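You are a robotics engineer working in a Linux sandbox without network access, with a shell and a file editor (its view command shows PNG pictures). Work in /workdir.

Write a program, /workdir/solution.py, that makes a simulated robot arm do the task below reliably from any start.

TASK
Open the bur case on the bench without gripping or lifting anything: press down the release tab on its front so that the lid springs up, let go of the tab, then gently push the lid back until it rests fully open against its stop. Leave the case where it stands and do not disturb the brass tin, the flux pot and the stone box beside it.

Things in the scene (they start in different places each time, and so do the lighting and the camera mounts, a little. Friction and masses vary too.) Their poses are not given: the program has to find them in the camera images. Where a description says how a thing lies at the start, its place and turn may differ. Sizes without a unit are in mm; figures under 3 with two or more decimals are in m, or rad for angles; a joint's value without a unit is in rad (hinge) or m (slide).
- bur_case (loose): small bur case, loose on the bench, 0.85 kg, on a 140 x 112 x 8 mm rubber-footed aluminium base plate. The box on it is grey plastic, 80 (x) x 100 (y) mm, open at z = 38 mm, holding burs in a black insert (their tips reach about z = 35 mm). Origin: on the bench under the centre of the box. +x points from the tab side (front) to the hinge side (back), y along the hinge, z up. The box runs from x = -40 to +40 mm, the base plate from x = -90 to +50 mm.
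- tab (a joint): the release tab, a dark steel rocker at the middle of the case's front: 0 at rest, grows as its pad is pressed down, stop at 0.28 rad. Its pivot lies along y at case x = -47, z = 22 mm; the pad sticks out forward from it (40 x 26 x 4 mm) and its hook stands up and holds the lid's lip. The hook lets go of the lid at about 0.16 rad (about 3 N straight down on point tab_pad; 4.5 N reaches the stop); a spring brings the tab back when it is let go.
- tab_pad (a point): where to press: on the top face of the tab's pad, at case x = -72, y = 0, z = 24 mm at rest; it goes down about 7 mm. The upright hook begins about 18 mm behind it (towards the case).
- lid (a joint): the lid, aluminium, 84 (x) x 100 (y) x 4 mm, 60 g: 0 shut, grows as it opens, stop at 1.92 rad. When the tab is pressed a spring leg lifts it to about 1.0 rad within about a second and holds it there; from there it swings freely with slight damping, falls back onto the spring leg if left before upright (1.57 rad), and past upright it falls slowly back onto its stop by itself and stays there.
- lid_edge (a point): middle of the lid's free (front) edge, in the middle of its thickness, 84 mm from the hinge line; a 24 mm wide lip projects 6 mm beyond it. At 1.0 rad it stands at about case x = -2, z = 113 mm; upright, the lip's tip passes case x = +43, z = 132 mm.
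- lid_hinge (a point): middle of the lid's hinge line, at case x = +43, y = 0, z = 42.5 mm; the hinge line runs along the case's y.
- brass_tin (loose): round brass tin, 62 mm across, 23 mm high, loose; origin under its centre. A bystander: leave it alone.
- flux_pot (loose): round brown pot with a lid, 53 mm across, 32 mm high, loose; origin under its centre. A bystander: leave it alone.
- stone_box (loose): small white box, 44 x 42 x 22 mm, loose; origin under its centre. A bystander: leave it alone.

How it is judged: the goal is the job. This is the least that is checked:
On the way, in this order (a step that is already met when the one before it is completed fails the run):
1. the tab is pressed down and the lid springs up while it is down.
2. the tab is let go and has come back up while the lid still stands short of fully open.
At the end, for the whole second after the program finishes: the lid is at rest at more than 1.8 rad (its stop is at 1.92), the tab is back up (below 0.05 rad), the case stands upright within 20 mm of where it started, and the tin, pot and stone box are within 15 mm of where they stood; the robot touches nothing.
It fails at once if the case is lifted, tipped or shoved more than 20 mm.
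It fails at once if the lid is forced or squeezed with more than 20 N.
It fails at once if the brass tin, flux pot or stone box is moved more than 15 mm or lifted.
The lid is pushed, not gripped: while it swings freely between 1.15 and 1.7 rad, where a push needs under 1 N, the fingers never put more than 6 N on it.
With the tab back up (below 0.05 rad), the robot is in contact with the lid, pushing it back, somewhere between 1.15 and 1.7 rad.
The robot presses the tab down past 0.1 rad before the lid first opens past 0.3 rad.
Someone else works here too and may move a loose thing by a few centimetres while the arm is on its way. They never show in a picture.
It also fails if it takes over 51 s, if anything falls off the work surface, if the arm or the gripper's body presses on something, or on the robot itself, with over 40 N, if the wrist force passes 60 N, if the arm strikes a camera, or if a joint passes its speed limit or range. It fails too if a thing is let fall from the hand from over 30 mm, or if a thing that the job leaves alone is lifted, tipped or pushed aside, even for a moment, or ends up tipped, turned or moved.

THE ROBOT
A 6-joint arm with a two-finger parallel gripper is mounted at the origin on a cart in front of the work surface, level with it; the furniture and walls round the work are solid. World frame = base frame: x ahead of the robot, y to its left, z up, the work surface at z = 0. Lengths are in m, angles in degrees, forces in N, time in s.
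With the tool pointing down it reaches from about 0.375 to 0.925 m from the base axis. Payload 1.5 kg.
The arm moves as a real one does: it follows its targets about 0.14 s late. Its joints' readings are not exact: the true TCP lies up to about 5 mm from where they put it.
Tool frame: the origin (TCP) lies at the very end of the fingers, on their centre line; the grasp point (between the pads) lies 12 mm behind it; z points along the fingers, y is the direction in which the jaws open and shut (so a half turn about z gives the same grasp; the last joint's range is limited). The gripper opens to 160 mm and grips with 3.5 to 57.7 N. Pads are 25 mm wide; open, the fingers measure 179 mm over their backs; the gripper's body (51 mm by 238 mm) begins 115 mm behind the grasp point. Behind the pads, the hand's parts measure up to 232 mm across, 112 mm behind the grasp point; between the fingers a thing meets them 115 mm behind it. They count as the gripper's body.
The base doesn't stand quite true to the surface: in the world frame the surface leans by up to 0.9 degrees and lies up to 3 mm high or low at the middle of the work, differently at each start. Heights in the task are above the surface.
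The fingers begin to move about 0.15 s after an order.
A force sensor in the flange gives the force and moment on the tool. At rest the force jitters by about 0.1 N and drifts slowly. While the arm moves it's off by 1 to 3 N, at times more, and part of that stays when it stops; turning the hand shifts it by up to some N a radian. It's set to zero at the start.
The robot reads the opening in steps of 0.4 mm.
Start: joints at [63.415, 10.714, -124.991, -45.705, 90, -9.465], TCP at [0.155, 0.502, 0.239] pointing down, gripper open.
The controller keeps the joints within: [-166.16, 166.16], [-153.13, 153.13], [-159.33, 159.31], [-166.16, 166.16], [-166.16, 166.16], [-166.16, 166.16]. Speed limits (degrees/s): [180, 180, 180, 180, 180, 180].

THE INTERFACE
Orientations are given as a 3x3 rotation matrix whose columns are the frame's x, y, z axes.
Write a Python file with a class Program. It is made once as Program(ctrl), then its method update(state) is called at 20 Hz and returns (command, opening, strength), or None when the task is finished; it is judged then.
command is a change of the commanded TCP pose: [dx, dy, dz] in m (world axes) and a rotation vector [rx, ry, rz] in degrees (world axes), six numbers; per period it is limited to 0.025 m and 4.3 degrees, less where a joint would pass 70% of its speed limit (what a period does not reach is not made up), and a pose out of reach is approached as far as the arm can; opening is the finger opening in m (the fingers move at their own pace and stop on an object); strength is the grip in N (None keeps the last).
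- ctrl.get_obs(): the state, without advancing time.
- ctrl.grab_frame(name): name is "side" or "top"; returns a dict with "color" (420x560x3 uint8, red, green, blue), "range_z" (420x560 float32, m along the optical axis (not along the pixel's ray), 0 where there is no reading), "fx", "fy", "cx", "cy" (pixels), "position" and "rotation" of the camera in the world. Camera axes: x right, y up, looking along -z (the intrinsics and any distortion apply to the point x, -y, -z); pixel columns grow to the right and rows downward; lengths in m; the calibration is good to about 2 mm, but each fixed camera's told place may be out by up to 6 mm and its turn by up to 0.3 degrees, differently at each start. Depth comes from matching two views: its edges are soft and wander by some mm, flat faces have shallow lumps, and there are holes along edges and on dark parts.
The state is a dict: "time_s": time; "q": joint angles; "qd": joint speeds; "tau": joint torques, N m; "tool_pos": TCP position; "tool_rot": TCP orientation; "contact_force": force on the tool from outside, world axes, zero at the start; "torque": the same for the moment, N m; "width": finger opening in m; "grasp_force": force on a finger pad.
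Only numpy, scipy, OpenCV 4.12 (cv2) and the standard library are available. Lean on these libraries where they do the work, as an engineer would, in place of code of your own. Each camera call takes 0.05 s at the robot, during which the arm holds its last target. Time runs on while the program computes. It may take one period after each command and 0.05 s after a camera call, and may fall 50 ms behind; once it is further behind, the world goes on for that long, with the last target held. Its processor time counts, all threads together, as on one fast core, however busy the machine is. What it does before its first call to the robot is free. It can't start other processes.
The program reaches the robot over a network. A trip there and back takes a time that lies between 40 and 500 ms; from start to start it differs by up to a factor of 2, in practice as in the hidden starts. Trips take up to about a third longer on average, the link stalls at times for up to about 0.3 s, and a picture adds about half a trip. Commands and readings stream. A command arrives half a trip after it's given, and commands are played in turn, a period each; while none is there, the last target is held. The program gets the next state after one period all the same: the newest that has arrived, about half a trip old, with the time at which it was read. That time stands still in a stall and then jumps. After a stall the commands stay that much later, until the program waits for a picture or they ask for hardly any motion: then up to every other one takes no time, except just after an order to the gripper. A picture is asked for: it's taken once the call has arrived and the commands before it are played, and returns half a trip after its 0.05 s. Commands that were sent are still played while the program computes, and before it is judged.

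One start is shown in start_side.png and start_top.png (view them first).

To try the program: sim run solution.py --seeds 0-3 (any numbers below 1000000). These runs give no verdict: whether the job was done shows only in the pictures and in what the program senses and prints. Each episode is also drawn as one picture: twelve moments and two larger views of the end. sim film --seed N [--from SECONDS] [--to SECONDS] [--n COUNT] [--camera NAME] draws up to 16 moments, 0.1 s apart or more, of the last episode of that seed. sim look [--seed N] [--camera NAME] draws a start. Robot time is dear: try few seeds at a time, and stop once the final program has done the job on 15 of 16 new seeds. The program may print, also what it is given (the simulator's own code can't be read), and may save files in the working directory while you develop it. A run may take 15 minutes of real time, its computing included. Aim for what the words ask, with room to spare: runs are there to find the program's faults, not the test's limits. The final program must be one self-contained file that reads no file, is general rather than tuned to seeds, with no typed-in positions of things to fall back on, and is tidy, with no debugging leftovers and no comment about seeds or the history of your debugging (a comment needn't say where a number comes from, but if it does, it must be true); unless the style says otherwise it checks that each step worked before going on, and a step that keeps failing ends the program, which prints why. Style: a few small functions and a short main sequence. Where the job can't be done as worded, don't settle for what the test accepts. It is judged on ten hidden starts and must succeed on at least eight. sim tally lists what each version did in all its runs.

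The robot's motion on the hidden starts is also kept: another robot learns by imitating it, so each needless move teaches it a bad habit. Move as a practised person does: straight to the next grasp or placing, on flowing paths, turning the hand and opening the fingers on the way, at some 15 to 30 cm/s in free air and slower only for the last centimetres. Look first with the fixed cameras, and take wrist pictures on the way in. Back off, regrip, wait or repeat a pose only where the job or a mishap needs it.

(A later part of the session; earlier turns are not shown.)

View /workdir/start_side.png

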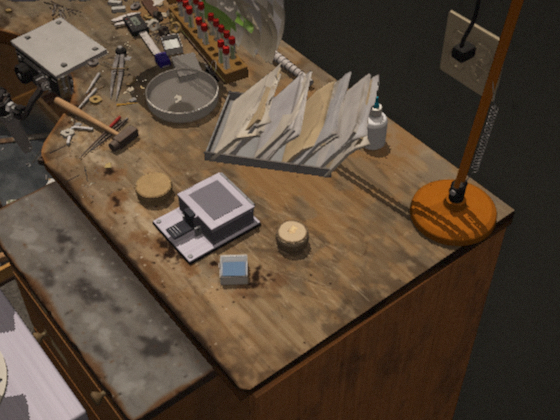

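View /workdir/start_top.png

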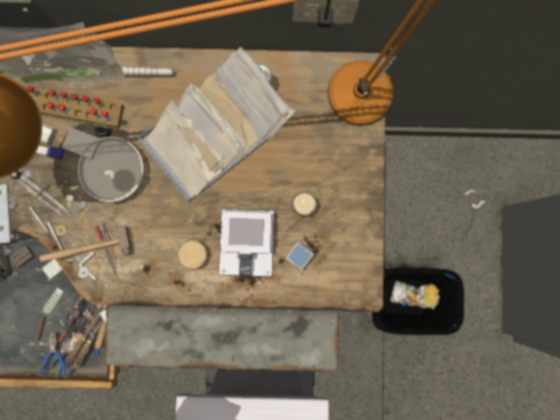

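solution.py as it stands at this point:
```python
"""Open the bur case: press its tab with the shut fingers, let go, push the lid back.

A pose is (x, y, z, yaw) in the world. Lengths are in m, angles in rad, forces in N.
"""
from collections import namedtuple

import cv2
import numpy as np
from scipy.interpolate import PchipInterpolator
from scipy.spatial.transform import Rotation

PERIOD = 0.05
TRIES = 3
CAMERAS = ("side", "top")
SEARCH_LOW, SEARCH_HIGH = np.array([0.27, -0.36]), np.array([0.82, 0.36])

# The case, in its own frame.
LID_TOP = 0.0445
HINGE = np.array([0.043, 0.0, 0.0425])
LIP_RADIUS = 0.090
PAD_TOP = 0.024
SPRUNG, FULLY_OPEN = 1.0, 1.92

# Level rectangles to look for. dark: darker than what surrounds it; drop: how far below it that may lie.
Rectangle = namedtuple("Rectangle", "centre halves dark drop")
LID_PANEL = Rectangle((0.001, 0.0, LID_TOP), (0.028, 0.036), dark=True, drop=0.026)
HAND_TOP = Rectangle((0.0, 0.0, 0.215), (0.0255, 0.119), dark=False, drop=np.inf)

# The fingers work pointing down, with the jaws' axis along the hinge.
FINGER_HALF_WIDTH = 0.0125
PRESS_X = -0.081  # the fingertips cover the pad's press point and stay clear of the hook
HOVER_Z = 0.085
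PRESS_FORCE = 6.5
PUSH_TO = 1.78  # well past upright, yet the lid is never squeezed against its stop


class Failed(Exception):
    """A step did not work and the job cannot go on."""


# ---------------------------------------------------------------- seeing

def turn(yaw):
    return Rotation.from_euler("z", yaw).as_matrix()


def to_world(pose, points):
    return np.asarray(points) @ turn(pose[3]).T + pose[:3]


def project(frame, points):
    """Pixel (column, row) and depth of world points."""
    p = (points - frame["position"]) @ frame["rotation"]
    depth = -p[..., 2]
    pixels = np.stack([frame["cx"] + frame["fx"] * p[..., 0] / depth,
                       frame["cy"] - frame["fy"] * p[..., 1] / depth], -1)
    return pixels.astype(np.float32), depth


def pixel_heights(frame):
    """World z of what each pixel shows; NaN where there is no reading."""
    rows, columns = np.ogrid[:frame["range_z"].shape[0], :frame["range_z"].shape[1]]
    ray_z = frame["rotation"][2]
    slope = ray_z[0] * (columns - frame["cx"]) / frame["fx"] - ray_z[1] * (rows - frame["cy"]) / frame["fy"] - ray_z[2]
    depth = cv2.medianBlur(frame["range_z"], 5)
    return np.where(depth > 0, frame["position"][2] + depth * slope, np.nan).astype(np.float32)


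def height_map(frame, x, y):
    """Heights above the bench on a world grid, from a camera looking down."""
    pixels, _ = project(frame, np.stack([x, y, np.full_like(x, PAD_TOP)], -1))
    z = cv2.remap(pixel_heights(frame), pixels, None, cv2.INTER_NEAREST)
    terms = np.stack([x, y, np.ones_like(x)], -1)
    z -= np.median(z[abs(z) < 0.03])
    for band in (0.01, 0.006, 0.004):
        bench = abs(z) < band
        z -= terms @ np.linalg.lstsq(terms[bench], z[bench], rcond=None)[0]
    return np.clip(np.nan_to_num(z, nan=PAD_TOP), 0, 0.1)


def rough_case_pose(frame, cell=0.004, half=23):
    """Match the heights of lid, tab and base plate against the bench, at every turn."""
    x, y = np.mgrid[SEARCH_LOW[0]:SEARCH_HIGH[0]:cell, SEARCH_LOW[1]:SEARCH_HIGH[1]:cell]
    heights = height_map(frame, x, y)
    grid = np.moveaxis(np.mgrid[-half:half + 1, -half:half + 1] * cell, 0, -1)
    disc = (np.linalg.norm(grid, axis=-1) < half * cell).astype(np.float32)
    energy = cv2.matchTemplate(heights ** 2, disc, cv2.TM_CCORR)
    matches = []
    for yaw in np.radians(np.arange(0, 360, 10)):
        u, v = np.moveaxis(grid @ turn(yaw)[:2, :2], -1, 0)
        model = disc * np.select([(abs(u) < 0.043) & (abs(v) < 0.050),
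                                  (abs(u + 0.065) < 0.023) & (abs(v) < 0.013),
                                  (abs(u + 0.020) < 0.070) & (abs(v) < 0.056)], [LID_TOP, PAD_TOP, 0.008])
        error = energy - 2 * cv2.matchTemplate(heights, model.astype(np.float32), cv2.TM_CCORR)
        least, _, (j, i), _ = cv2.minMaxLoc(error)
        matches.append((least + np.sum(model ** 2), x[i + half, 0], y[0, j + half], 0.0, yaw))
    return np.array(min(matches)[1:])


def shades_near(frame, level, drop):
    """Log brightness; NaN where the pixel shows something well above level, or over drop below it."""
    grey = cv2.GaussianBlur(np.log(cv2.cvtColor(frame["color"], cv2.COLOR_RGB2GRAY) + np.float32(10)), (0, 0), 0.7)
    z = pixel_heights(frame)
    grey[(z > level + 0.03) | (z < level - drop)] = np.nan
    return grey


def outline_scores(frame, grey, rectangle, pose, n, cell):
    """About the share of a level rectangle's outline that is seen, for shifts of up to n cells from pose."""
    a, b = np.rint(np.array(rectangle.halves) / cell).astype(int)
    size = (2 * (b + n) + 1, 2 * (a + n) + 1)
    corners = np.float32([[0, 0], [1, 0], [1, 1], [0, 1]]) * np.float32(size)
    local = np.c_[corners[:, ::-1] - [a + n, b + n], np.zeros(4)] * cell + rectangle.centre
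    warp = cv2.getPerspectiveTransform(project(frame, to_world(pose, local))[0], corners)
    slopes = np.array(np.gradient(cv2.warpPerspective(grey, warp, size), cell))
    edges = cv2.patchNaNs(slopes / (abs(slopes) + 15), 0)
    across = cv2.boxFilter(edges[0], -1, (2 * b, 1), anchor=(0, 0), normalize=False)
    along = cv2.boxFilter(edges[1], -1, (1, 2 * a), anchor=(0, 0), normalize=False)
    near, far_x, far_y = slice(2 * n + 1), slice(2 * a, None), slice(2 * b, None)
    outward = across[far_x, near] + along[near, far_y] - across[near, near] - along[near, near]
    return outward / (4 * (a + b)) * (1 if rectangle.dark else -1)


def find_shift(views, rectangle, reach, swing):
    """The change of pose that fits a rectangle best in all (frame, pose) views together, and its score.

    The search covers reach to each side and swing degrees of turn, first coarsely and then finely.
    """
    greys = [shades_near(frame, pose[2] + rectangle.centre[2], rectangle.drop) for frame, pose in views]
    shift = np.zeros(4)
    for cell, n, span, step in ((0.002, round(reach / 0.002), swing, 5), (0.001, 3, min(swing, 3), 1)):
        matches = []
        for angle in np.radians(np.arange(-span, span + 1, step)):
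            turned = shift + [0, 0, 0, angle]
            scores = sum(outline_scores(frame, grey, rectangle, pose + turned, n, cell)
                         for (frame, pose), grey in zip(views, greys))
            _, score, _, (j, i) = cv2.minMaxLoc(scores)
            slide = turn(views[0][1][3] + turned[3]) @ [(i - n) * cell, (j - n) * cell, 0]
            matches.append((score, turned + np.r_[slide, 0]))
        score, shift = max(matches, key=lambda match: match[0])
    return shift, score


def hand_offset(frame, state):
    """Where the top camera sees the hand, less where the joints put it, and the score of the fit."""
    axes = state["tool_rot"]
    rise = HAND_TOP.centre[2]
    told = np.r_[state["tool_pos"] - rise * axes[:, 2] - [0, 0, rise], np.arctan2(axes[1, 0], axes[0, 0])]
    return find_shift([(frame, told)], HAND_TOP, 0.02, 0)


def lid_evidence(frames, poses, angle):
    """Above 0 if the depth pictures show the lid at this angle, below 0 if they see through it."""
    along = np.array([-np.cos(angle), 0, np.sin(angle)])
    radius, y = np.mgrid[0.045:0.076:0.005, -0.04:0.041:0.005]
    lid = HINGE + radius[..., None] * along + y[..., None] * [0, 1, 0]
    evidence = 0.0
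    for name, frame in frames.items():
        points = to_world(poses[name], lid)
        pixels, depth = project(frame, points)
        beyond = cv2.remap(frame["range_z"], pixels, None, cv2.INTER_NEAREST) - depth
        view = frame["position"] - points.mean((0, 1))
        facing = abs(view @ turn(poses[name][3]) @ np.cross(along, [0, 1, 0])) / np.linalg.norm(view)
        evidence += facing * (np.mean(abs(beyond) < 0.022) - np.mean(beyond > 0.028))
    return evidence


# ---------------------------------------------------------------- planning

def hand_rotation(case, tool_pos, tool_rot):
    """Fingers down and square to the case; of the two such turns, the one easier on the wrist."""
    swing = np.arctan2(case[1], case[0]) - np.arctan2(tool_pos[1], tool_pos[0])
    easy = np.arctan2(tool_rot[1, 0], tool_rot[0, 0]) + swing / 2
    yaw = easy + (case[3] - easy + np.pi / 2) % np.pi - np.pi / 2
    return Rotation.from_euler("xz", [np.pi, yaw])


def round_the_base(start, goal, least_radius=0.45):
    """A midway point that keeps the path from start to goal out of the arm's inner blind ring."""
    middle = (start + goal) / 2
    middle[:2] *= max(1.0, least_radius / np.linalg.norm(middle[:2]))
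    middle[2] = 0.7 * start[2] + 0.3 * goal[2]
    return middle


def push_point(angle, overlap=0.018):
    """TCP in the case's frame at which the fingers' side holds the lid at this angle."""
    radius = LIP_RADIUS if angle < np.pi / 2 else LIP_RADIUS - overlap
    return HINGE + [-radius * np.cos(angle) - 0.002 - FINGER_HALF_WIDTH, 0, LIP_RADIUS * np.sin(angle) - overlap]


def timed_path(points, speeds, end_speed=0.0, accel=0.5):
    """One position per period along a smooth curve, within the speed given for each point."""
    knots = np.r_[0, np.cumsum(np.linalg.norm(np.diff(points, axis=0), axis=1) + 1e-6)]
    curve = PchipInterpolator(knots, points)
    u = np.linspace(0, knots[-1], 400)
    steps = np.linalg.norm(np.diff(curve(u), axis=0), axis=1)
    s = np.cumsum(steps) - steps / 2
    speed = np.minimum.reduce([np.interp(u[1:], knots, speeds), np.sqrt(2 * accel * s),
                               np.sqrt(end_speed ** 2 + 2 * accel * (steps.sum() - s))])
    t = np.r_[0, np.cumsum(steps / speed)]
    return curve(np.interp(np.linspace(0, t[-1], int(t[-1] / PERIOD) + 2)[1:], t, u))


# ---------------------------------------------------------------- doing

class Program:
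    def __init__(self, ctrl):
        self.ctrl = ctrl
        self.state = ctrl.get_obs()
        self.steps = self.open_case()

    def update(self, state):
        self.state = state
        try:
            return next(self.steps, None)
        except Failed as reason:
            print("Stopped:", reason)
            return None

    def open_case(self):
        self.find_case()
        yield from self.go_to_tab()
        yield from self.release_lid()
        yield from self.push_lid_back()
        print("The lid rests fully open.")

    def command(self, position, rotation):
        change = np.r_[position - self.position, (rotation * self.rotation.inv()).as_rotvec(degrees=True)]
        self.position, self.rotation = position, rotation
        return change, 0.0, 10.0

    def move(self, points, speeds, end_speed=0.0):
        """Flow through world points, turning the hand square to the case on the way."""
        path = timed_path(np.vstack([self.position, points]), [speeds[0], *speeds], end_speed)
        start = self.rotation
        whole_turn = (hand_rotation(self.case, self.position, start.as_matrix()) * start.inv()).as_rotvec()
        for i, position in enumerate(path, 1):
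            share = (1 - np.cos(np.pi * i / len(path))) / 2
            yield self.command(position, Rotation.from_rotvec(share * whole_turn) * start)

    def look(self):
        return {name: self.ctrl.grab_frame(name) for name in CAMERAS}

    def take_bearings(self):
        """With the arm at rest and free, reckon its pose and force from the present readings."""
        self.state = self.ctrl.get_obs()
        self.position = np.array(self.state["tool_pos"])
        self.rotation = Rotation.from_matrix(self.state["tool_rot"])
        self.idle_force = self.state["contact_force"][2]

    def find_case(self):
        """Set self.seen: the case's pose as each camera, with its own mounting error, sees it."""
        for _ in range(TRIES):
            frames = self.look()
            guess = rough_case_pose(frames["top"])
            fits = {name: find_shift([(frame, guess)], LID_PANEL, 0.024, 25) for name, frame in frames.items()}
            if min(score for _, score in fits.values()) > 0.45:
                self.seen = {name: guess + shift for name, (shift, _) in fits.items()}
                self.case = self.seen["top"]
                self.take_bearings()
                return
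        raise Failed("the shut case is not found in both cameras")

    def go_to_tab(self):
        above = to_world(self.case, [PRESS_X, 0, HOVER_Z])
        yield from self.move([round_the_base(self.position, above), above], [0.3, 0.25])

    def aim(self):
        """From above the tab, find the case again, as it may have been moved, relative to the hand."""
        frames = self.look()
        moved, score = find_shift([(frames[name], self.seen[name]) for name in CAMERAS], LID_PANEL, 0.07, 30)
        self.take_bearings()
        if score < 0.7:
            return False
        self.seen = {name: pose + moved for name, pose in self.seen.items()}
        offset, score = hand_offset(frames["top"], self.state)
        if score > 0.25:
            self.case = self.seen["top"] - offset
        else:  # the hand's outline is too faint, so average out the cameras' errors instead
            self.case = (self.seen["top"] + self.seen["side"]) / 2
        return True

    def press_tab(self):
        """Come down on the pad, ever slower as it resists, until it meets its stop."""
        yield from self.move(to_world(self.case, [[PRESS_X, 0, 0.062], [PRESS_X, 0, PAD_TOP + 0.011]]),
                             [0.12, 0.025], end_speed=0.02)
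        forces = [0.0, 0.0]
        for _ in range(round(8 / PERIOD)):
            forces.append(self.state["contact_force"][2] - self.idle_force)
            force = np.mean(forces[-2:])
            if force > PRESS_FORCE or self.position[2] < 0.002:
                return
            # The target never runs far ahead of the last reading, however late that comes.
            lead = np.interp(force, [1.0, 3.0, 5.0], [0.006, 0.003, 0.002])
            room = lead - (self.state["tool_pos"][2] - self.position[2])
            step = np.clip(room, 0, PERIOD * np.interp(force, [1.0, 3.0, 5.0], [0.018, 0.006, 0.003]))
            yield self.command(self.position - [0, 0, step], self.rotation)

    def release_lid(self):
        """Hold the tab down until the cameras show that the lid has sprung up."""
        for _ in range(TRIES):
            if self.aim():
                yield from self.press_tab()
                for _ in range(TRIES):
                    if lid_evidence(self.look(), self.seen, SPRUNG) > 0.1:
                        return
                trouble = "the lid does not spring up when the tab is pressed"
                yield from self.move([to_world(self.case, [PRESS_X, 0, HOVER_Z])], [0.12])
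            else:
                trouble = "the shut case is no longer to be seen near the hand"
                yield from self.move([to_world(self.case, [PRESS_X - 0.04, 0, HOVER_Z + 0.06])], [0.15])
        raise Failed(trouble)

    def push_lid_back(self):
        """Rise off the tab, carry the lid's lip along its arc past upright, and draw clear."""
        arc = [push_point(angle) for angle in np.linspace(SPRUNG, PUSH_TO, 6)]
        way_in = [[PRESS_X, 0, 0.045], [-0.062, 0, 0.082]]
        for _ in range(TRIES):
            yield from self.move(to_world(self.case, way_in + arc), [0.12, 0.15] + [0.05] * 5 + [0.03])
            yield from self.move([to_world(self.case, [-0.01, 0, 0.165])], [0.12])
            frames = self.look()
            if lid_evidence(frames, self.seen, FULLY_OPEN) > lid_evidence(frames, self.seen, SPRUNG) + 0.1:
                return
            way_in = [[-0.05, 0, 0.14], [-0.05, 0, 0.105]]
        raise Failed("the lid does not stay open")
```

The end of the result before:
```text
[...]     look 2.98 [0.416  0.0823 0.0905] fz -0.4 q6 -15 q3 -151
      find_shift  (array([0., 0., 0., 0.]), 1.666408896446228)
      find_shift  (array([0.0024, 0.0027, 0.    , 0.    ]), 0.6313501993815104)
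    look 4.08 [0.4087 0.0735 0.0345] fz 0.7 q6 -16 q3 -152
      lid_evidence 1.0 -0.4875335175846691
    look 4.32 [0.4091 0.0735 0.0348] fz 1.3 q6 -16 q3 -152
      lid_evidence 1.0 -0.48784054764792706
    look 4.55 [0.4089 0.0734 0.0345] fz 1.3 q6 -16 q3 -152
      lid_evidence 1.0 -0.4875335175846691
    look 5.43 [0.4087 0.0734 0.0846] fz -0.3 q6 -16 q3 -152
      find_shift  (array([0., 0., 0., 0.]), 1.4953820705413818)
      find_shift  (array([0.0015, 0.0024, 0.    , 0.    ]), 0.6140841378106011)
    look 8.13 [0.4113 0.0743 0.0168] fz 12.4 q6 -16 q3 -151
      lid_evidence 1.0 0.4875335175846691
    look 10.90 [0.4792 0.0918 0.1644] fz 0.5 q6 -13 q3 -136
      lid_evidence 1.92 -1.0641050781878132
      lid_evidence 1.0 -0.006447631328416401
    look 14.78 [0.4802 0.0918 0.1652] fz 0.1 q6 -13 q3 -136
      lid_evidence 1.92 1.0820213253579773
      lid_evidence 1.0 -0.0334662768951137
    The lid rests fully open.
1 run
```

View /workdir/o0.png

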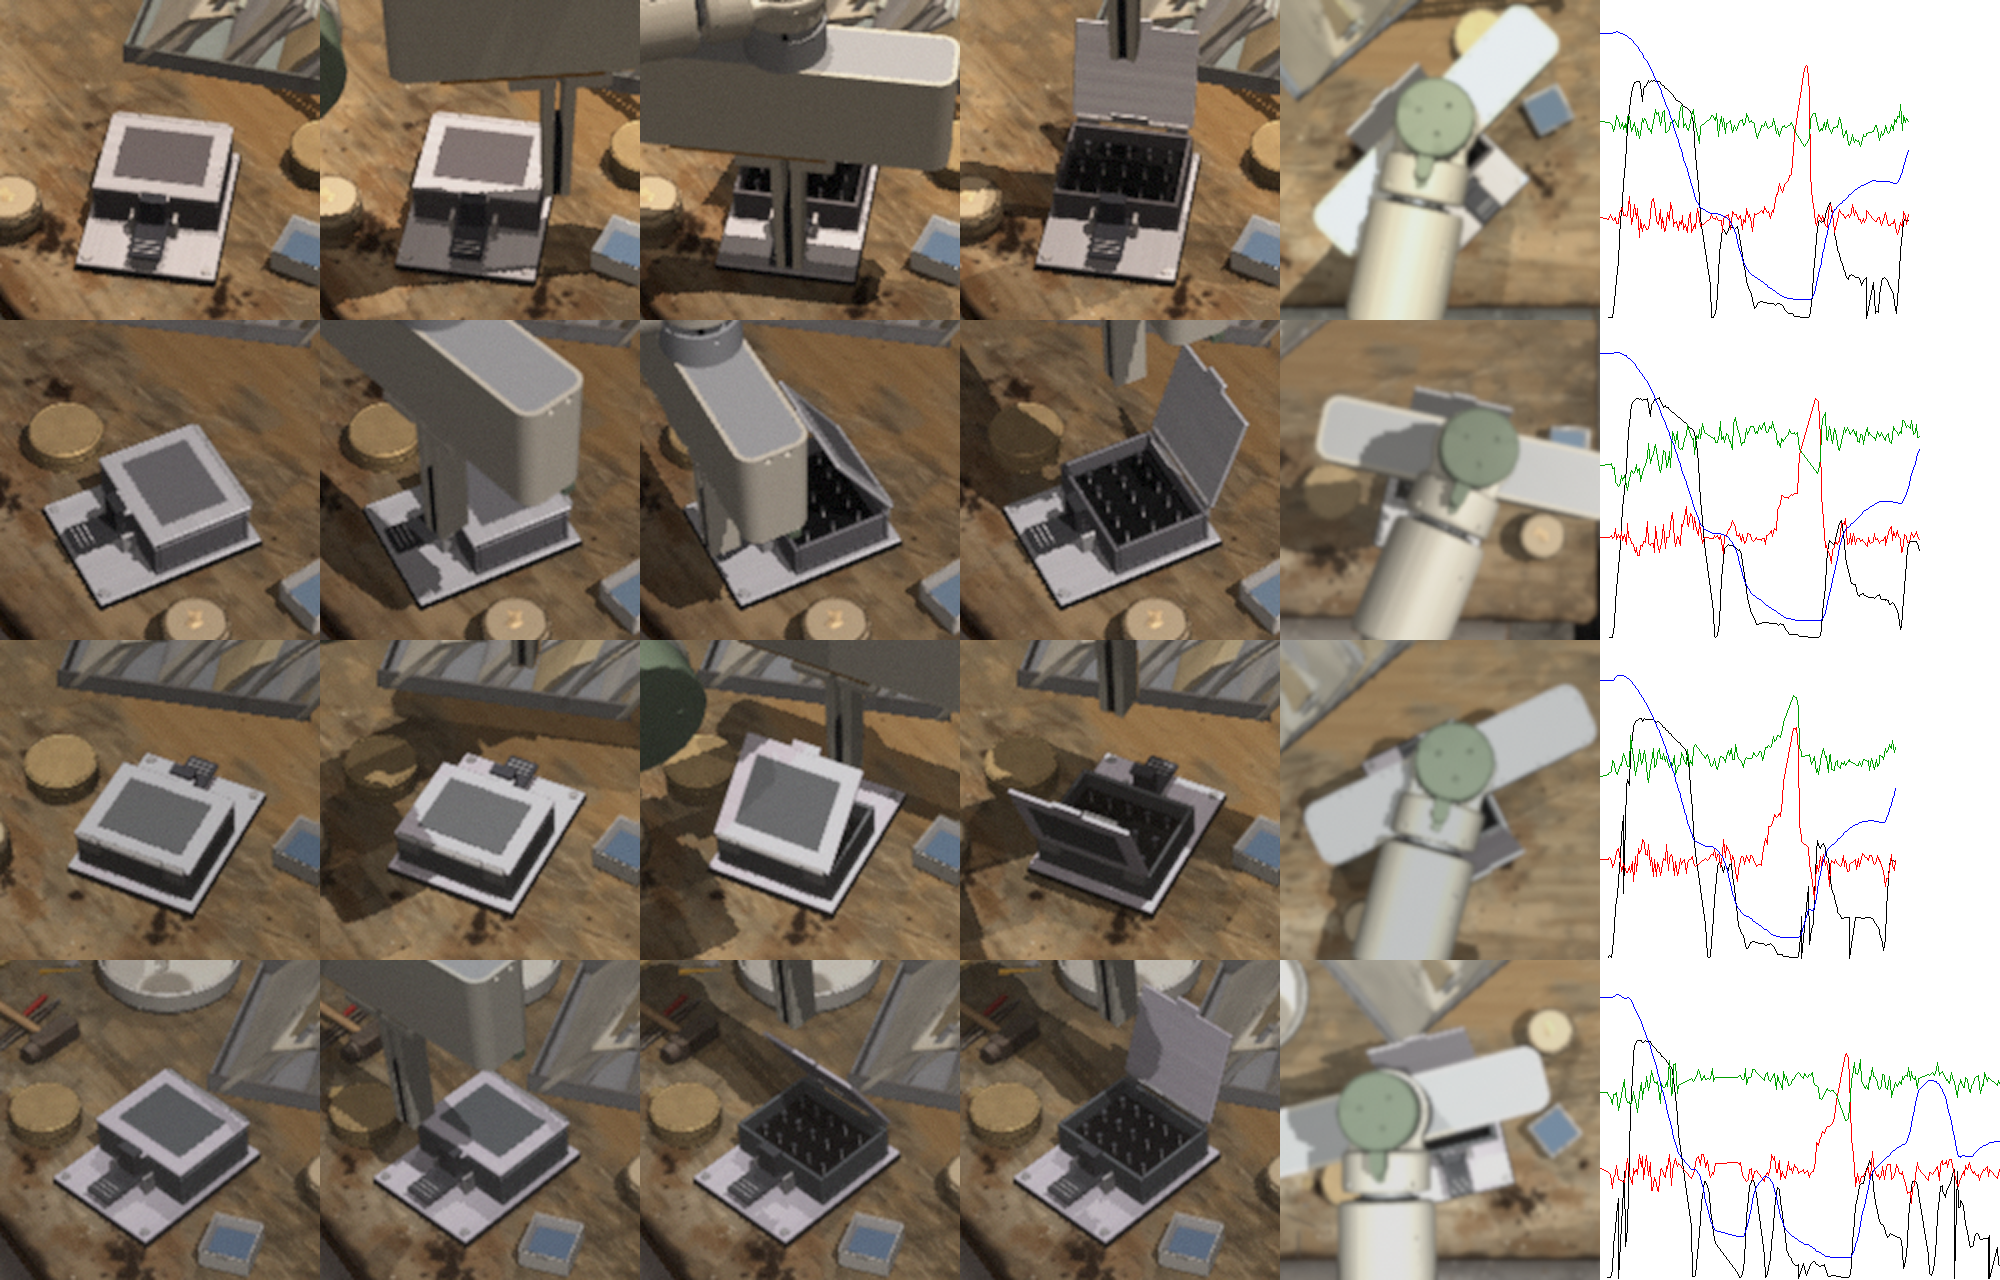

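```bash
cd /workdir; python3 - <<'E'
s=open('solution.py').read()
s=s.replace("LID_PANEL, 0.024, 25)","LID_PANEL, 0.034, 25)")
s=s.replace('''                for _ in range(TRIES):
                    if lid_evidence(self.look()''','''                for _ in range(5):  # the lid takes up to a second to rise
                    if lid_evidence(self.look()''')
open('solution.py','w').write(s)
E
cat solution.py; sim run solution.py --seeds 100-107
```

```text
"""Open the bur case: press its tab with the shut fingers, let go, push the lid back.

A pose is (x, y, z, yaw) in the world. Lengths are in m, angles in rad, forces in N.
"""
from collections import namedtuple

import cv2
import numpy as np
from scipy.interpolate import PchipInterpolator
from scipy.spatial.transform import Rotation

PERIOD = 0.05
TRIES = 3
CAMERAS = ("side", "top")
SEARCH_LOW, SEARCH_HIGH = np.array([0.27, -0.36]), np.array([0.82, 0.36])

# The case, in its own frame.
LID_TOP = 0.0445
HINGE = np.array([0.043, 0.0, 0.0425])
LIP_RADIUS = 0.090
PAD_TOP = 0.024
SPRUNG, FULLY_OPEN = 1.0, 1.92

# Level rectangles to look for. dark: darker than what surrounds it; drop: how far below it that may lie.
Rectangle = namedtuple("Rectangle", "centre halves dark drop")
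LID_PANEL = Rectangle((0.001, 0.0, LID_TOP), (0.028, 0.036), dark=True, drop=0.026)
HAND_TOP = Rectangle((0.0, 0.0, 0.215), (0.0255, 0.119), dark=False, drop=np.inf)

# The fingers work pointing down, with the jaws' axis along the hinge.
FINGER_HALF_WIDTH = 0.0125
PRESS_X = -0.081  # the fingertips cover the pad's press point and stay clear of the hook
HOVER_Z = 0.085
PRESS_FORCE = 6.5
PUSH_TO = 1.78  # well past upright, yet the lid is never squeezed against its stop


class Failed(Exception):
    """A step did not work and the job cannot go on."""


# ---------------------------------------------------------------- seeing

def turn(yaw):
    return Rotation.from_euler("z", yaw).as_matrix()


def to_world(pose, points):
    return np.asarray(points) @ turn(pose[3]).T + pose[:3]


def project(frame, points):
    """Pixel (column, row) and depth of world points."""
    p = (points - frame["position"]) @ frame["rotation"]
    depth = -p[..., 2]
    pixels = np.stack([frame["cx"] + frame["fx"] * p[..., 0] / depth,
                       frame["cy"] - frame["fy"] * p[..., 1] / depth], -1)
    return pixels.astype(np.float32), depth


def pixel_heights(frame):
    """World z of what each pixel shows; NaN where there is no reading."""
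    rows, columns = np.ogrid[:frame["range_z"].shape[0], :frame["range_z"].shape[1]]
    ray_z = frame["rotation"][2]
    slope = ray_z[0] * (columns - frame["cx"]) / frame["fx"] - ray_z[1] * (rows - frame["cy"]) / frame["fy"] - ray_z[2]
    depth = cv2.medianBlur(frame["range_z"], 5)
    return np.where(depth > 0, frame["position"][2] + depth * slope, np.nan).astype(np.float32)


def height_map(frame, x, y):
    """Heights above the bench on a world grid, from a camera looking down."""
    pixels, _ = project(frame, np.stack([x, y, np.full_like(x, PAD_TOP)], -1))
    z = cv2.remap(pixel_heights(frame), pixels, None, cv2.INTER_NEAREST)
    terms = np.stack([x, y, np.ones_like(x)], -1)
    z -= np.median(z[abs(z) < 0.03])
    for band in (0.01, 0.006, 0.004):
        bench = abs(z) < band
        z -= terms @ np.linalg.lstsq(terms[bench], z[bench], rcond=None)[0]
    return np.clip(np.nan_to_num(z, nan=PAD_TOP), 0, 0.1)


def rough_case_pose(frame, cell=0.004, half=23):
    """Match the heights of lid, tab and base plate against the bench, at every turn."""
    x, y = np.mgrid[SEARCH_LOW[0]:SEARCH_HIGH[0]:cell, SEARCH_LOW[1]:SEARCH_HIGH[1]:cell]
    heights = height_map(frame, x, y)
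    grid = np.moveaxis(np.mgrid[-half:half + 1, -half:half + 1] * cell, 0, -1)
    disc = (np.linalg.norm(grid, axis=-1) < half * cell).astype(np.float32)
    energy = cv2.matchTemplate(heights ** 2, disc, cv2.TM_CCORR)
    matches = []
    for yaw in np.radians(np.arange(0, 360, 10)):
        u, v = np.moveaxis(grid @ turn(yaw)[:2, :2], -1, 0)
        model = disc * np.select([(abs(u) < 0.043) & (abs(v) < 0.050),
                                  (abs(u + 0.065) < 0.023) & (abs(v) < 0.013),
                                  (abs(u + 0.020) < 0.070) & (abs(v) < 0.056)], [LID_TOP, PAD_TOP, 0.008])
        error = energy - 2 * cv2.matchTemplate(heights, model.astype(np.float32), cv2.TM_CCORR)
        least, _, (j, i), _ = cv2.minMaxLoc(error)
        matches.append((least + np.sum(model ** 2), x[i + half, 0], y[0, j + half], 0.0, yaw))
    return np.array(min(matches)[1:])


def shades_near(frame, level, drop):
    """Log brightness; NaN where the pixel shows something well above level, or over drop below it."""
    grey = cv2.GaussianBlur(np.log(cv2.cvtColor(frame["color"], cv2.COLOR_RGB2GRAY) + np.float32(10)), (0, 0), 0.7)
    z = pixel_heights(frame)
    grey[(z > level + 0.03) | (z < level - drop)] = np.nan
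    return grey


def outline_scores(frame, grey, rectangle, pose, n, cell):
    """About the share of a level rectangle's outline that is seen, for shifts of up to n cells from pose."""
    a, b = np.rint(np.array(rectangle.halves) / cell).astype(int)
    size = (2 * (b + n) + 1, 2 * (a + n) + 1)
    corners = np.float32([[0, 0], [1, 0], [1, 1], [0, 1]]) * np.float32(size)
    local = np.c_[corners[:, ::-1] - [a + n, b + n], np.zeros(4)] * cell + rectangle.centre
    warp = cv2.getPerspectiveTransform(project(frame, to_world(pose, local))[0], corners)
    slopes = np.array(np.gradient(cv2.warpPerspective(grey, warp, size), cell))
    edges = cv2.patchNaNs(slopes / (abs(slopes) + 15), 0)
    across = cv2.boxFilter(edges[0], -1, (2 * b, 1), anchor=(0, 0), normalize=False)
    along = cv2.boxFilter(edges[1], -1, (1, 2 * a), anchor=(0, 0), normalize=False)
    near, far_x, far_y = slice(2 * n + 1), slice(2 * a, None), slice(2 * b, None)
    outward = across[far_x, near] + along[near, far_y] - across[near, near] - along[near, near]
    return outward / (4 * (a + b)) * (1 if rectangle.dark else -1)


def find_shift(views, rectangle, reach, swing):
    """The change of pose that fits a rectangle best in all (frame, pose) views together, and its score.

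    The search covers reach to each side and swing degrees of turn, first coarsely and then finely.
    """
    greys = [shades_near(frame, pose[2] + rectangle.centre[2], rectangle.drop) for frame, pose in views]
    shift = np.zeros(4)
    for cell, n, span, step in ((0.002, round(reach / 0.002), swing, 5), (0.001, 3, min(swing, 3), 1)):
        matches = []
        for angle in np.radians(np.arange(-span, span + 1, step)):
            turned = shift + [0, 0, 0, angle]
            scores = sum(outline_scores(frame, grey, rectangle, pose + turned, n, cell)
                         for (frame, pose), grey in zip(views, greys))
            _, score, _, (j, i) = cv2.minMaxLoc(scores)
            slide = turn(views[0][1][3] + turned[3]) @ [(i - n) * cell, (j - n) * cell, 0]
            matches.append((score, turned + np.r_[slide, 0]))
        score, shift = max(matches, key=lambda match: match[0])
    return shift, score


def hand_offset(frame, state):
    """Where the top camera sees the hand, less where the joints put it, and the score of the fit."""
    axes = state["tool_rot"]
    rise = HAND_TOP.centre[2]
    told = np.r_[state["tool_pos"] - rise * axes[:, 2] - [0, 0, rise], np.arctan2(axes[1, 0], axes[0, 0])]
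    return find_shift([(frame, told)], HAND_TOP, 0.02, 0)


def lid_evidence(frames, poses, angle):
    """Above 0 if the depth pictures show the lid at this angle, below 0 if they see through it."""
    along = np.array([-np.cos(angle), 0, np.sin(angle)])
    radius, y = np.mgrid[0.045:0.076:0.005, -0.04:0.041:0.005]
    lid = HINGE + radius[..., None] * along + y[..., None] * [0, 1, 0]
    evidence = 0.0
    for name, frame in frames.items():
        points = to_world(poses[name], lid)
        pixels, depth = project(frame, points)
        beyond = cv2.remap(frame["range_z"], pixels, None, cv2.INTER_NEAREST) - depth
        view = frame["position"] - points.mean((0, 1))
        facing = abs(view @ turn(poses[name][3]) @ np.cross(along, [0, 1, 0])) / np.linalg.norm(view)
        evidence += facing * (np.mean(abs(beyond) < 0.022) - np.mean(beyond > 0.028))
    return evidence


# ---------------------------------------------------------------- planning

def hand_rotation(case, tool_pos, tool_rot):
    """Fingers down and square to the case; of the two such turns, the one easier on the wrist."""
    swing = np.arctan2(case[1], case[0]) - np.arctan2(tool_pos[1], tool_pos[0])
    easy = np.arctan2(tool_rot[1, 0], tool_rot[0, 0]) + swing / 2
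    yaw = easy + (case[3] - easy + np.pi / 2) % np.pi - np.pi / 2
    return Rotation.from_euler("xz", [np.pi, yaw])


def round_the_base(start, goal, least_radius=0.45):
    """A midway point that keeps the path from start to goal out of the arm's inner blind ring."""
    middle = (start + goal) / 2
    middle[:2] *= max(1.0, least_radius / np.linalg.norm(middle[:2]))
    middle[2] = 0.7 * start[2] + 0.3 * goal[2]
    return middle


def push_point(angle, overlap=0.018):
    """TCP in the case's frame at which the fingers' side holds the lid at this angle."""
    radius = LIP_RADIUS if angle < np.pi / 2 else LIP_RADIUS - overlap
    return HINGE + [-radius * np.cos(angle) - 0.002 - FINGER_HALF_WIDTH, 0, LIP_RADIUS * np.sin(angle) - overlap]


def timed_path(points, speeds, end_speed=0.0, accel=0.5):
    """One position per period along a smooth curve, within the speed given for each point."""
    knots = np.r_[0, np.cumsum(np.linalg.norm(np.diff(points, axis=0), axis=1) + 1e-6)]
    curve = PchipInterpolator(knots, points)
    u = np.linspace(0, knots[-1], 400)
    steps = np.linalg.norm(np.diff(curve(u), axis=0), axis=1)
    s = np.cumsum(steps) - steps / 2
    speed = np.minimum.reduce([np.interp(u[1:], knots, speeds), np.sqrt(2 * accel * s),
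                               np.sqrt(end_speed ** 2 + 2 * accel * (steps.sum() - s))])
    t = np.r_[0, np.cumsum(steps / speed)]
    return curve(np.interp(np.linspace(0, t[-1], int(t[-1] / PERIOD) + 2)[1:], t, u))


# ---------------------------------------------------------------- doing

class Program:
    def __init__(self, ctrl):
        self.ctrl = ctrl
        self.state = ctrl.get_obs()
        self.steps = self.open_case()

    def update(self, state):
        self.state = state
        try:
            return next(self.steps, None)
        except Failed as reason:
            print("Stopped:", reason)
            return None

    def open_case(self):
        self.find_case()
        yield from self.go_to_tab()
        yield from self.release_lid()
        yield from self.push_lid_back()
        print("The lid rests fully open.")

    def command(self, position, rotation):
        change = np.r_[position - self.position, (rotation * self.rotation.inv()).as_rotvec(degrees=True)]
        self.position, self.rotation = position, rotation
        return change, 0.0, 10.0

    def move(self, points, speeds, end_speed=0.0):
        """Flow through world points, turning the hand square to the case on the way."""
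        path = timed_path(np.vstack([self.position, points]), [speeds[0], *speeds], end_speed)
        start = self.rotation
        whole_turn = (hand_rotation(self.case, self.position, start.as_matrix()) * start.inv()).as_rotvec()
        for i, position in enumerate(path, 1):
            share = (1 - np.cos(np.pi * i / len(path))) / 2
            yield self.command(position, Rotation.from_rotvec(share * whole_turn) * start)

    def look(self):
        return {name: self.ctrl.grab_frame(name) for name in CAMERAS}

    def take_bearings(self):
        """With the arm at rest and free, reckon its pose and force from the present readings."""
        self.state = self.ctrl.get_obs()
        self.position = np.array(self.state["tool_pos"])
        self.rotation = Rotation.from_matrix(self.state["tool_rot"])
        self.idle_force = self.state["contact_force"][2]

    def find_case(self):
        """Set self.seen: the case's pose as each camera, with its own mounting error, sees it."""
        for _ in range(TRIES):
            frames = self.look()
            guess = rough_case_pose(frames["top"])
            fits = {name: find_shift([(frame, guess)], LID_PANEL, 0.034, 25) for name, frame in frames.items()}
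            if min(score for _, score in fits.values()) > 0.45:
                self.seen = {name: guess + shift for name, (shift, _) in fits.items()}
                self.case = self.seen["top"]
                self.take_bearings()
                return
        raise Failed("the shut case is not found in both cameras")

    def go_to_tab(self):
        above = to_world(self.case, [PRESS_X, 0, HOVER_Z])
        yield from self.move([round_the_base(self.position, above), above], [0.3, 0.25])

    def aim(self):
        """From above the tab, find the case again, as it may have been moved, relative to the hand."""
        frames = self.look()
        moved, score = find_shift([(frames[name], self.seen[name]) for name in CAMERAS], LID_PANEL, 0.07, 30)
        self.take_bearings()
        if score < 0.7:
            return False
        self.seen = {name: pose + moved for name, pose in self.seen.items()}
        offset, score = hand_offset(frames["top"], self.state)
        if score > 0.25:
            self.case = self.seen["top"] - offset
        else:  # the hand's outline is too faint, so average out the cameras' errors instead
            self.case = (self.seen["top"] + self.seen["side"]) / 2
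        return True

    def press_tab(self):
        """Come down on the pad, ever slower as it resists, until it meets its stop."""
        yield from self.move(to_world(self.case, [[PRESS_X, 0, 0.062], [PRESS_X, 0, PAD_TOP + 0.011]]),
                             [0.12, 0.025], end_speed=0.02)
        forces = [0.0, 0.0]
        for _ in range(round(8 / PERIOD)):
            forces.append(self.state["contact_force"][2] - self.idle_force)
            force = np.mean(forces[-2:])
            if force > PRESS_FORCE or self.position[2] < 0.002:
                return
            # The target never runs far ahead of the last reading, however late that comes.
            lead = np.interp(force, [1.0, 3.0, 5.0], [0.006, 0.003, 0.002])
            room = lead - (self.state["tool_pos"][2] - self.position[2])
            step = np.clip(room, 0, PERIOD * np.interp(force, [1.0, 3.0, 5.0], [0.018, 0.006, 0.003]))
            yield self.command(self.position - [0, 0, step], self.rotation)

    def release_lid(self):
        """Hold the tab down until the cameras show that the lid has sprung up."""
        for _ in range(TRIES):
            if self.aim():
                yield from self.press_tab()
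                for _ in range(5):  # the lid takes up to a second to rise
                    if lid_evidence(self.look(), self.seen, SPRUNG) > 0.1:
                        return
                trouble = "the lid does not spring up when the tab is pressed"
                yield from self.move([to_world(self.case, [PRESS_X, 0, HOVER_Z])], [0.12])
            else:
                trouble = "the shut case is no longer to be seen near the hand"
                yield from self.move([to_world(self.case, [PRESS_X - 0.04, 0, HOVER_Z + 0.06])], [0.15])
        raise Failed(trouble)

    def push_lid_back(self):
        """Rise off the tab, carry the lid's lip along its arc past upright, and draw clear."""
        arc = [push_point(angle) for angle in np.linspace(SPRUNG, PUSH_TO, 6)]
        way_in = [[PRESS_X, 0, 0.045], [-0.062, 0, 0.082]]
        for _ in range(TRIES):
            yield from self.move(to_world(self.case, way_in + arc), [0.12, 0.15] + [0.05] * 5 + [0.03])
            yield from self.move([to_world(self.case, [-0.01, 0, 0.165])], [0.12])
            frames = self.look()
            if lid_evidence(frames, self.seen, FULLY_OPEN) > lid_evidence(frames, self.seen, SPRUNG) + 0.1:
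                return
            way_in = [[-0.05, 0, 0.14], [-0.05, 0, 0.105]]
        raise Failed("the lid does not stay open")
seed 100: ran (11.32 s)
  peaks (forces smoothed over 0.04 s; joint_speed as a share of its limit): {'wrist_N': 16.34, 'joint_speed': 0.21}
  printed:
    The lid rests fully open.
seed 101: ran (11.85 s)
  peaks (forces smoothed over 0.04 s; joint_speed as a share of its limit): {'wrist_N': 17.18, 'joint_speed': 0.21}
  printed:
    The lid rests fully open.
seed 102: ran (11.61 s)
  peaks (forces smoothed over 0.04 s; joint_speed as a share of its limit): {'wrist_N': 13.73, 'joint_speed': 0.21}
  printed:
    The lid rests fully open.
seed 103: ran (11.9 s)
  peaks (forces smoothed over 0.04 s; joint_speed as a share of its limit): {'wrist_N': 16.38, 'joint_speed': 0.21}
  printed:
    The lid rests fully open.
seed 104: ran (11.91 s)
  peaks (forces smoothed over 0.04 s; joint_speed as a share of its limit): {'wrist_N': 15.77, 'joint_speed': 0.21}
  printed:
    The lid rests fully open.
seed 105: ran (11.62 s)
  peaks (forces smoothed over 0.04 s; joint_speed as a share of its limit): {'wrist_N': 14.49, 'joint_speed': 0.21}
  printed:
    The lid rests fully open.
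seed 106: ran (11.52 s)
  peaks (forces smoothed over 0.04 s; joint_speed as a share of its limit): {'wrist_N': 12.2, 'joint_speed': 0.21}
  printed:
    The lid rests fully open.
seed 107: ran (11.87 s)
  peaks (forces smoothed over 0.04 s; joint_speed as a share of its limit): {'wrist_N': 13.44, 'joint_speed': 0.21}
  printed:
    The lid rests fully open.
seed 100 drawn, picture: /workdir/pics/film_35_100.png
seed 101 drawn, picture: /workdir/pics/film_35_101.png
seed 102 drawn, picture: /workdir/pics/film_35_102.png
seed 103 drawn, picture: /workdir/pics/film_35_103.png
seed 104 drawn, picture: /workdir/pics/film_35_104.png
seed 105 drawn, picture: /workdir/pics/film_35_105.png
seed 106 drawn, picture: /workdir/pics/film_35_106.png
seed 107 drawn, picture: /workdir/pics/film_35_107.png
8 run
```

```bash
cd /workdir; sim run solution.py --seeds 108-115 | grep -v -e drawn -e printed; cat > m.py <<'E'
import cv2,glob,numpy as np
T=[]
for s in range(100,116):
    im=cv2.imread(glob.glob('pics/film_*_%d.png'%s)[-1])
    a=cv2.resize(im[65:185,65:225],(320,240),interpolation=cv2.INTER_CUBIC); b=im[675+130:675+370,600+130:600+450]
    t=np.hstack([a,b]); cv2.putText(t,str(s),(5,20),0,.7,(0,255,255),2); T.append(t)
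for k in(0,1): cv2.imwrite('m%d.png'%k,np.vstack([np.hstack(T[8*k+i:8*k+i+2]) for i in range(0,8,2)]))
E
python3 m.py; sim tally
```

View /workdir/m0.png

View /workdir/m1.png

```text
seed 108: ran (11.77 s)
  peaks (forces smoothed over 0.04 s; joint_speed as a share of its limit): {'wrist_N': 15.34, 'joint_speed': 0.28}
    The lid rests fully open.
seed 109: ran (11.55 s, 0.07 s of it while the program computed)
  peaks (forces smoothed over 0.04 s; joint_speed as a share of its limit): {'wrist_N': 16.42, 'joint_speed': 0.27}
    The lid rests fully open.
seed 110: ran (11.25 s)
  peaks (forces smoothed over 0.04 s; joint_speed as a share of its limit): {'wrist_N': 13.33, 'joint_speed': 0.21}
    The lid rests fully open.
seed 111: ran (10.65 s)
  peaks (forces smoothed over 0.04 s; joint_speed as a share of its limit): {'wrist_N': 16.13, 'joint_speed': 0.25}
    The lid rests fully open.
seed 112: ran (11.18 s, 0.07 s of it while the program computed)
  peaks (forces smoothed over 0.04 s; joint_speed as a share of its limit): {'wrist_N': 18.16, 'joint_speed': 0.23}
    The lid rests fully open.
seed 113: ran (11.53 s, 0.05 s of it while the program computed)
  peaks (forces smoothed over 0.04 s; joint_speed as a share of its limit): {'wrist_N': 14.03, 'joint_speed': 0.21}
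    The lid rests fully open.
seed 114: ran (12.12 s)
  peaks (forces smoothed over 0.04 s; joint_speed as a share of its limit): {'wrist_N': 17.3, 'joint_speed': 0.21}
    The lid rests fully open.
seed 115: ran (11.92 s, 0.06 s of it while the program computed)
  peaks (forces smoothed over 0.04 s; joint_speed as a share of its limit): {'wrist_N': 12.47, 'joint_speed': 0.21}
    The lid rests fully open.
8 run
version 1, cap.py: 6 runs, on seeds 0-5; peak wrist force 0 N, highest fall 0 mm, largest shift of a thing to be left alone 0 mm
version 2, ex.py: 1 runs, on seeds 4; peak wrist force 17 N, highest fall 0 mm, largest shift of a thing to be left alone 0 mm
version 3, dev.py: 4 runs, on seeds 0-3; peak wrist force 18 N, highest fall 0 mm, largest shift of a thing to be left alone 0 mm
version 4, dev.py: 8 runs, on seeds 10-17; peak wrist force 17 N, highest fall 0 mm, largest shift of a thing to be left alone 0 mm
version 5, dev.py: 4 runs, on seeds 20-23; peak wrist force 19 N, highest fall 0 mm, largest shift of a thing to be left alone 0 mm
version 6, dev.py: 3 runs, on seeds 30-32; peak wrist force 16 N, highest fall 0 mm, largest shift of a thing to be left alone 0 mm
version 7, dev2.py: 1 runs, on seeds 33; peak wrist force 12 N, highest fall 0 mm, largest shift of a thing to be left alone 0 mm
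version 8, solution.py as it stands: 16 runs, on seeds 100-115; peak wrist force 18 N, highest fall 0 mm, largest shift of a thing to be left alone 0 mm
```

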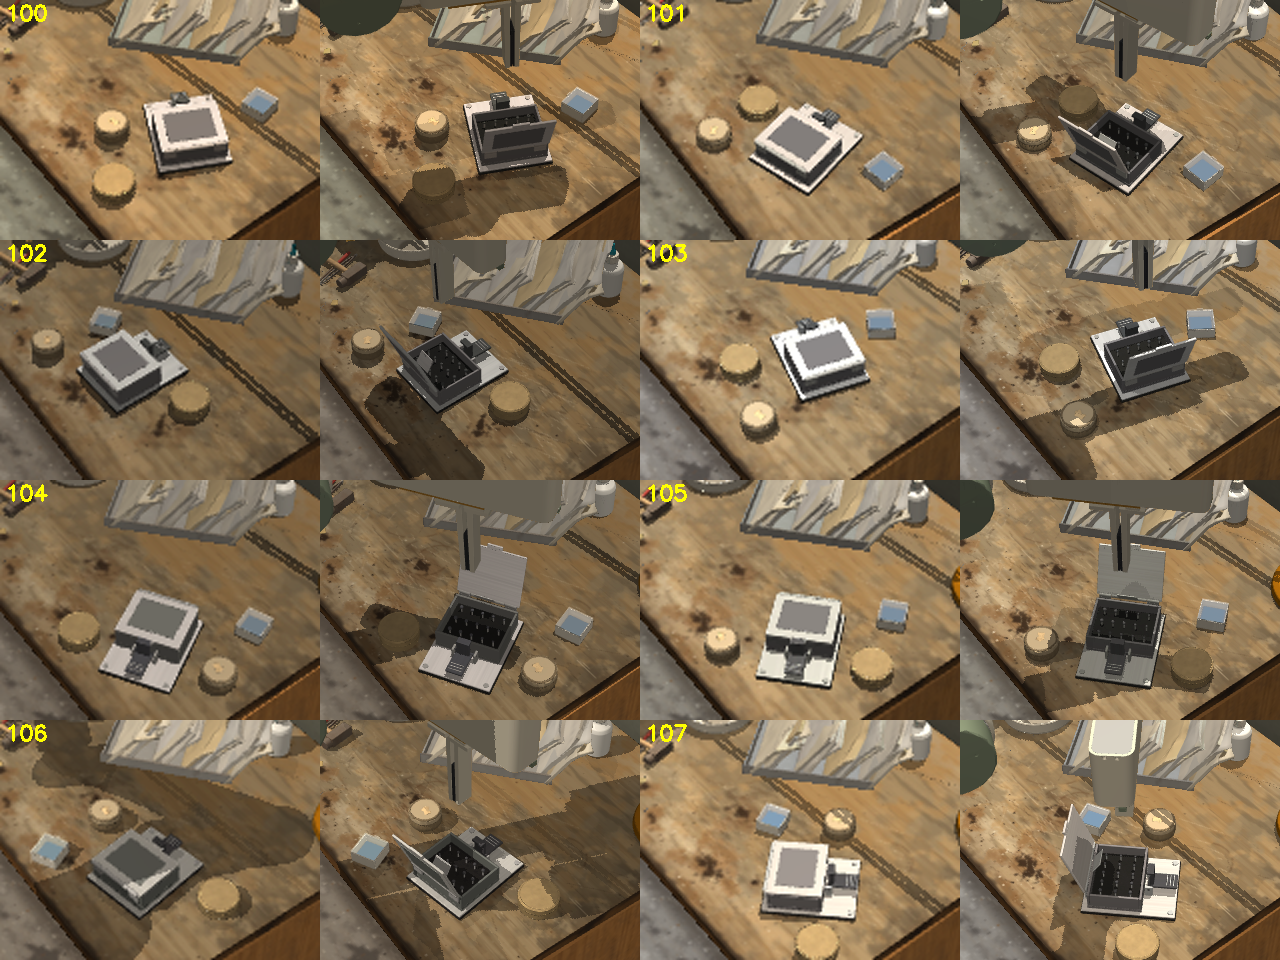

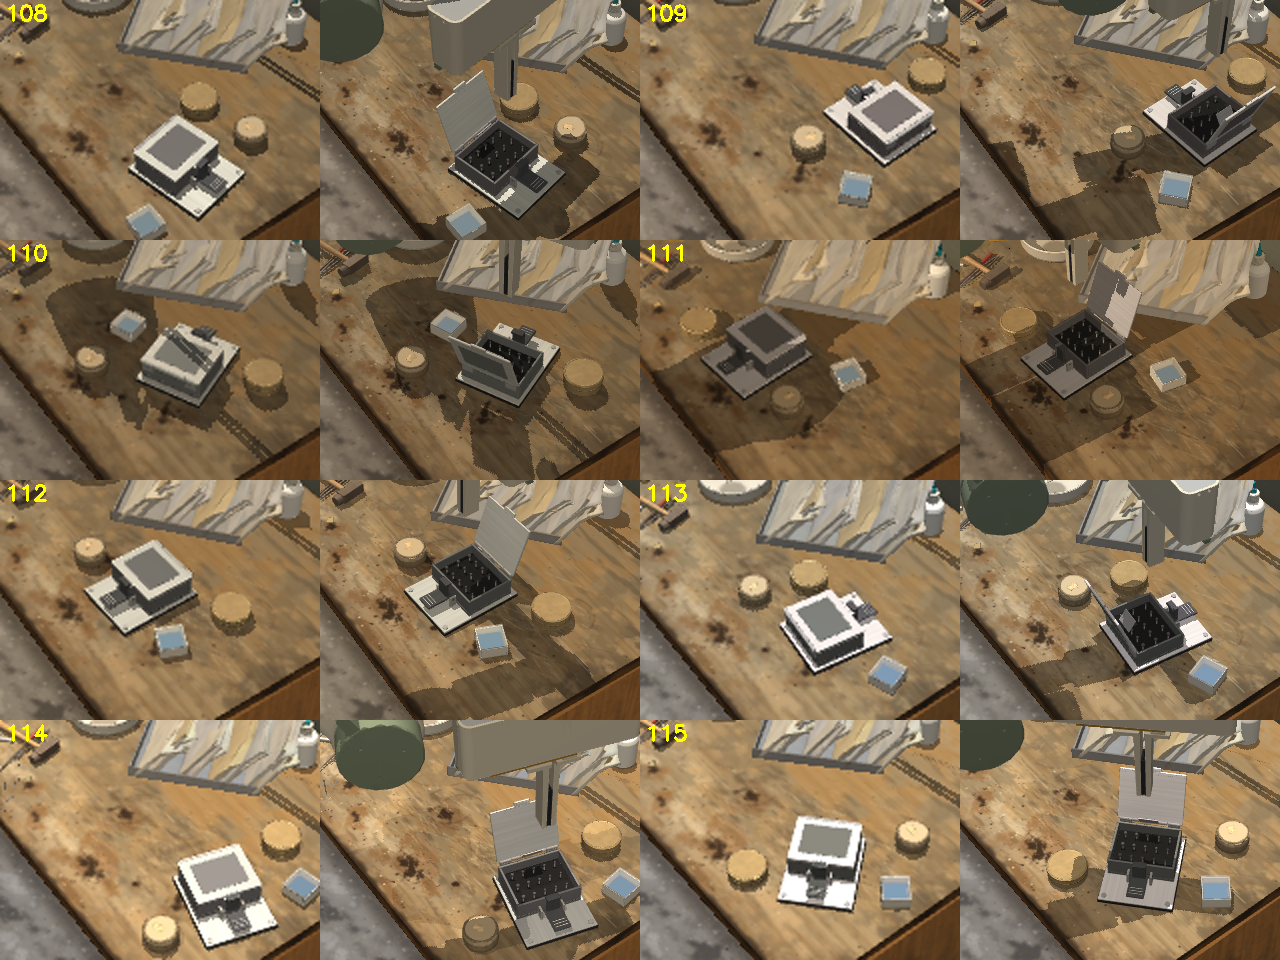

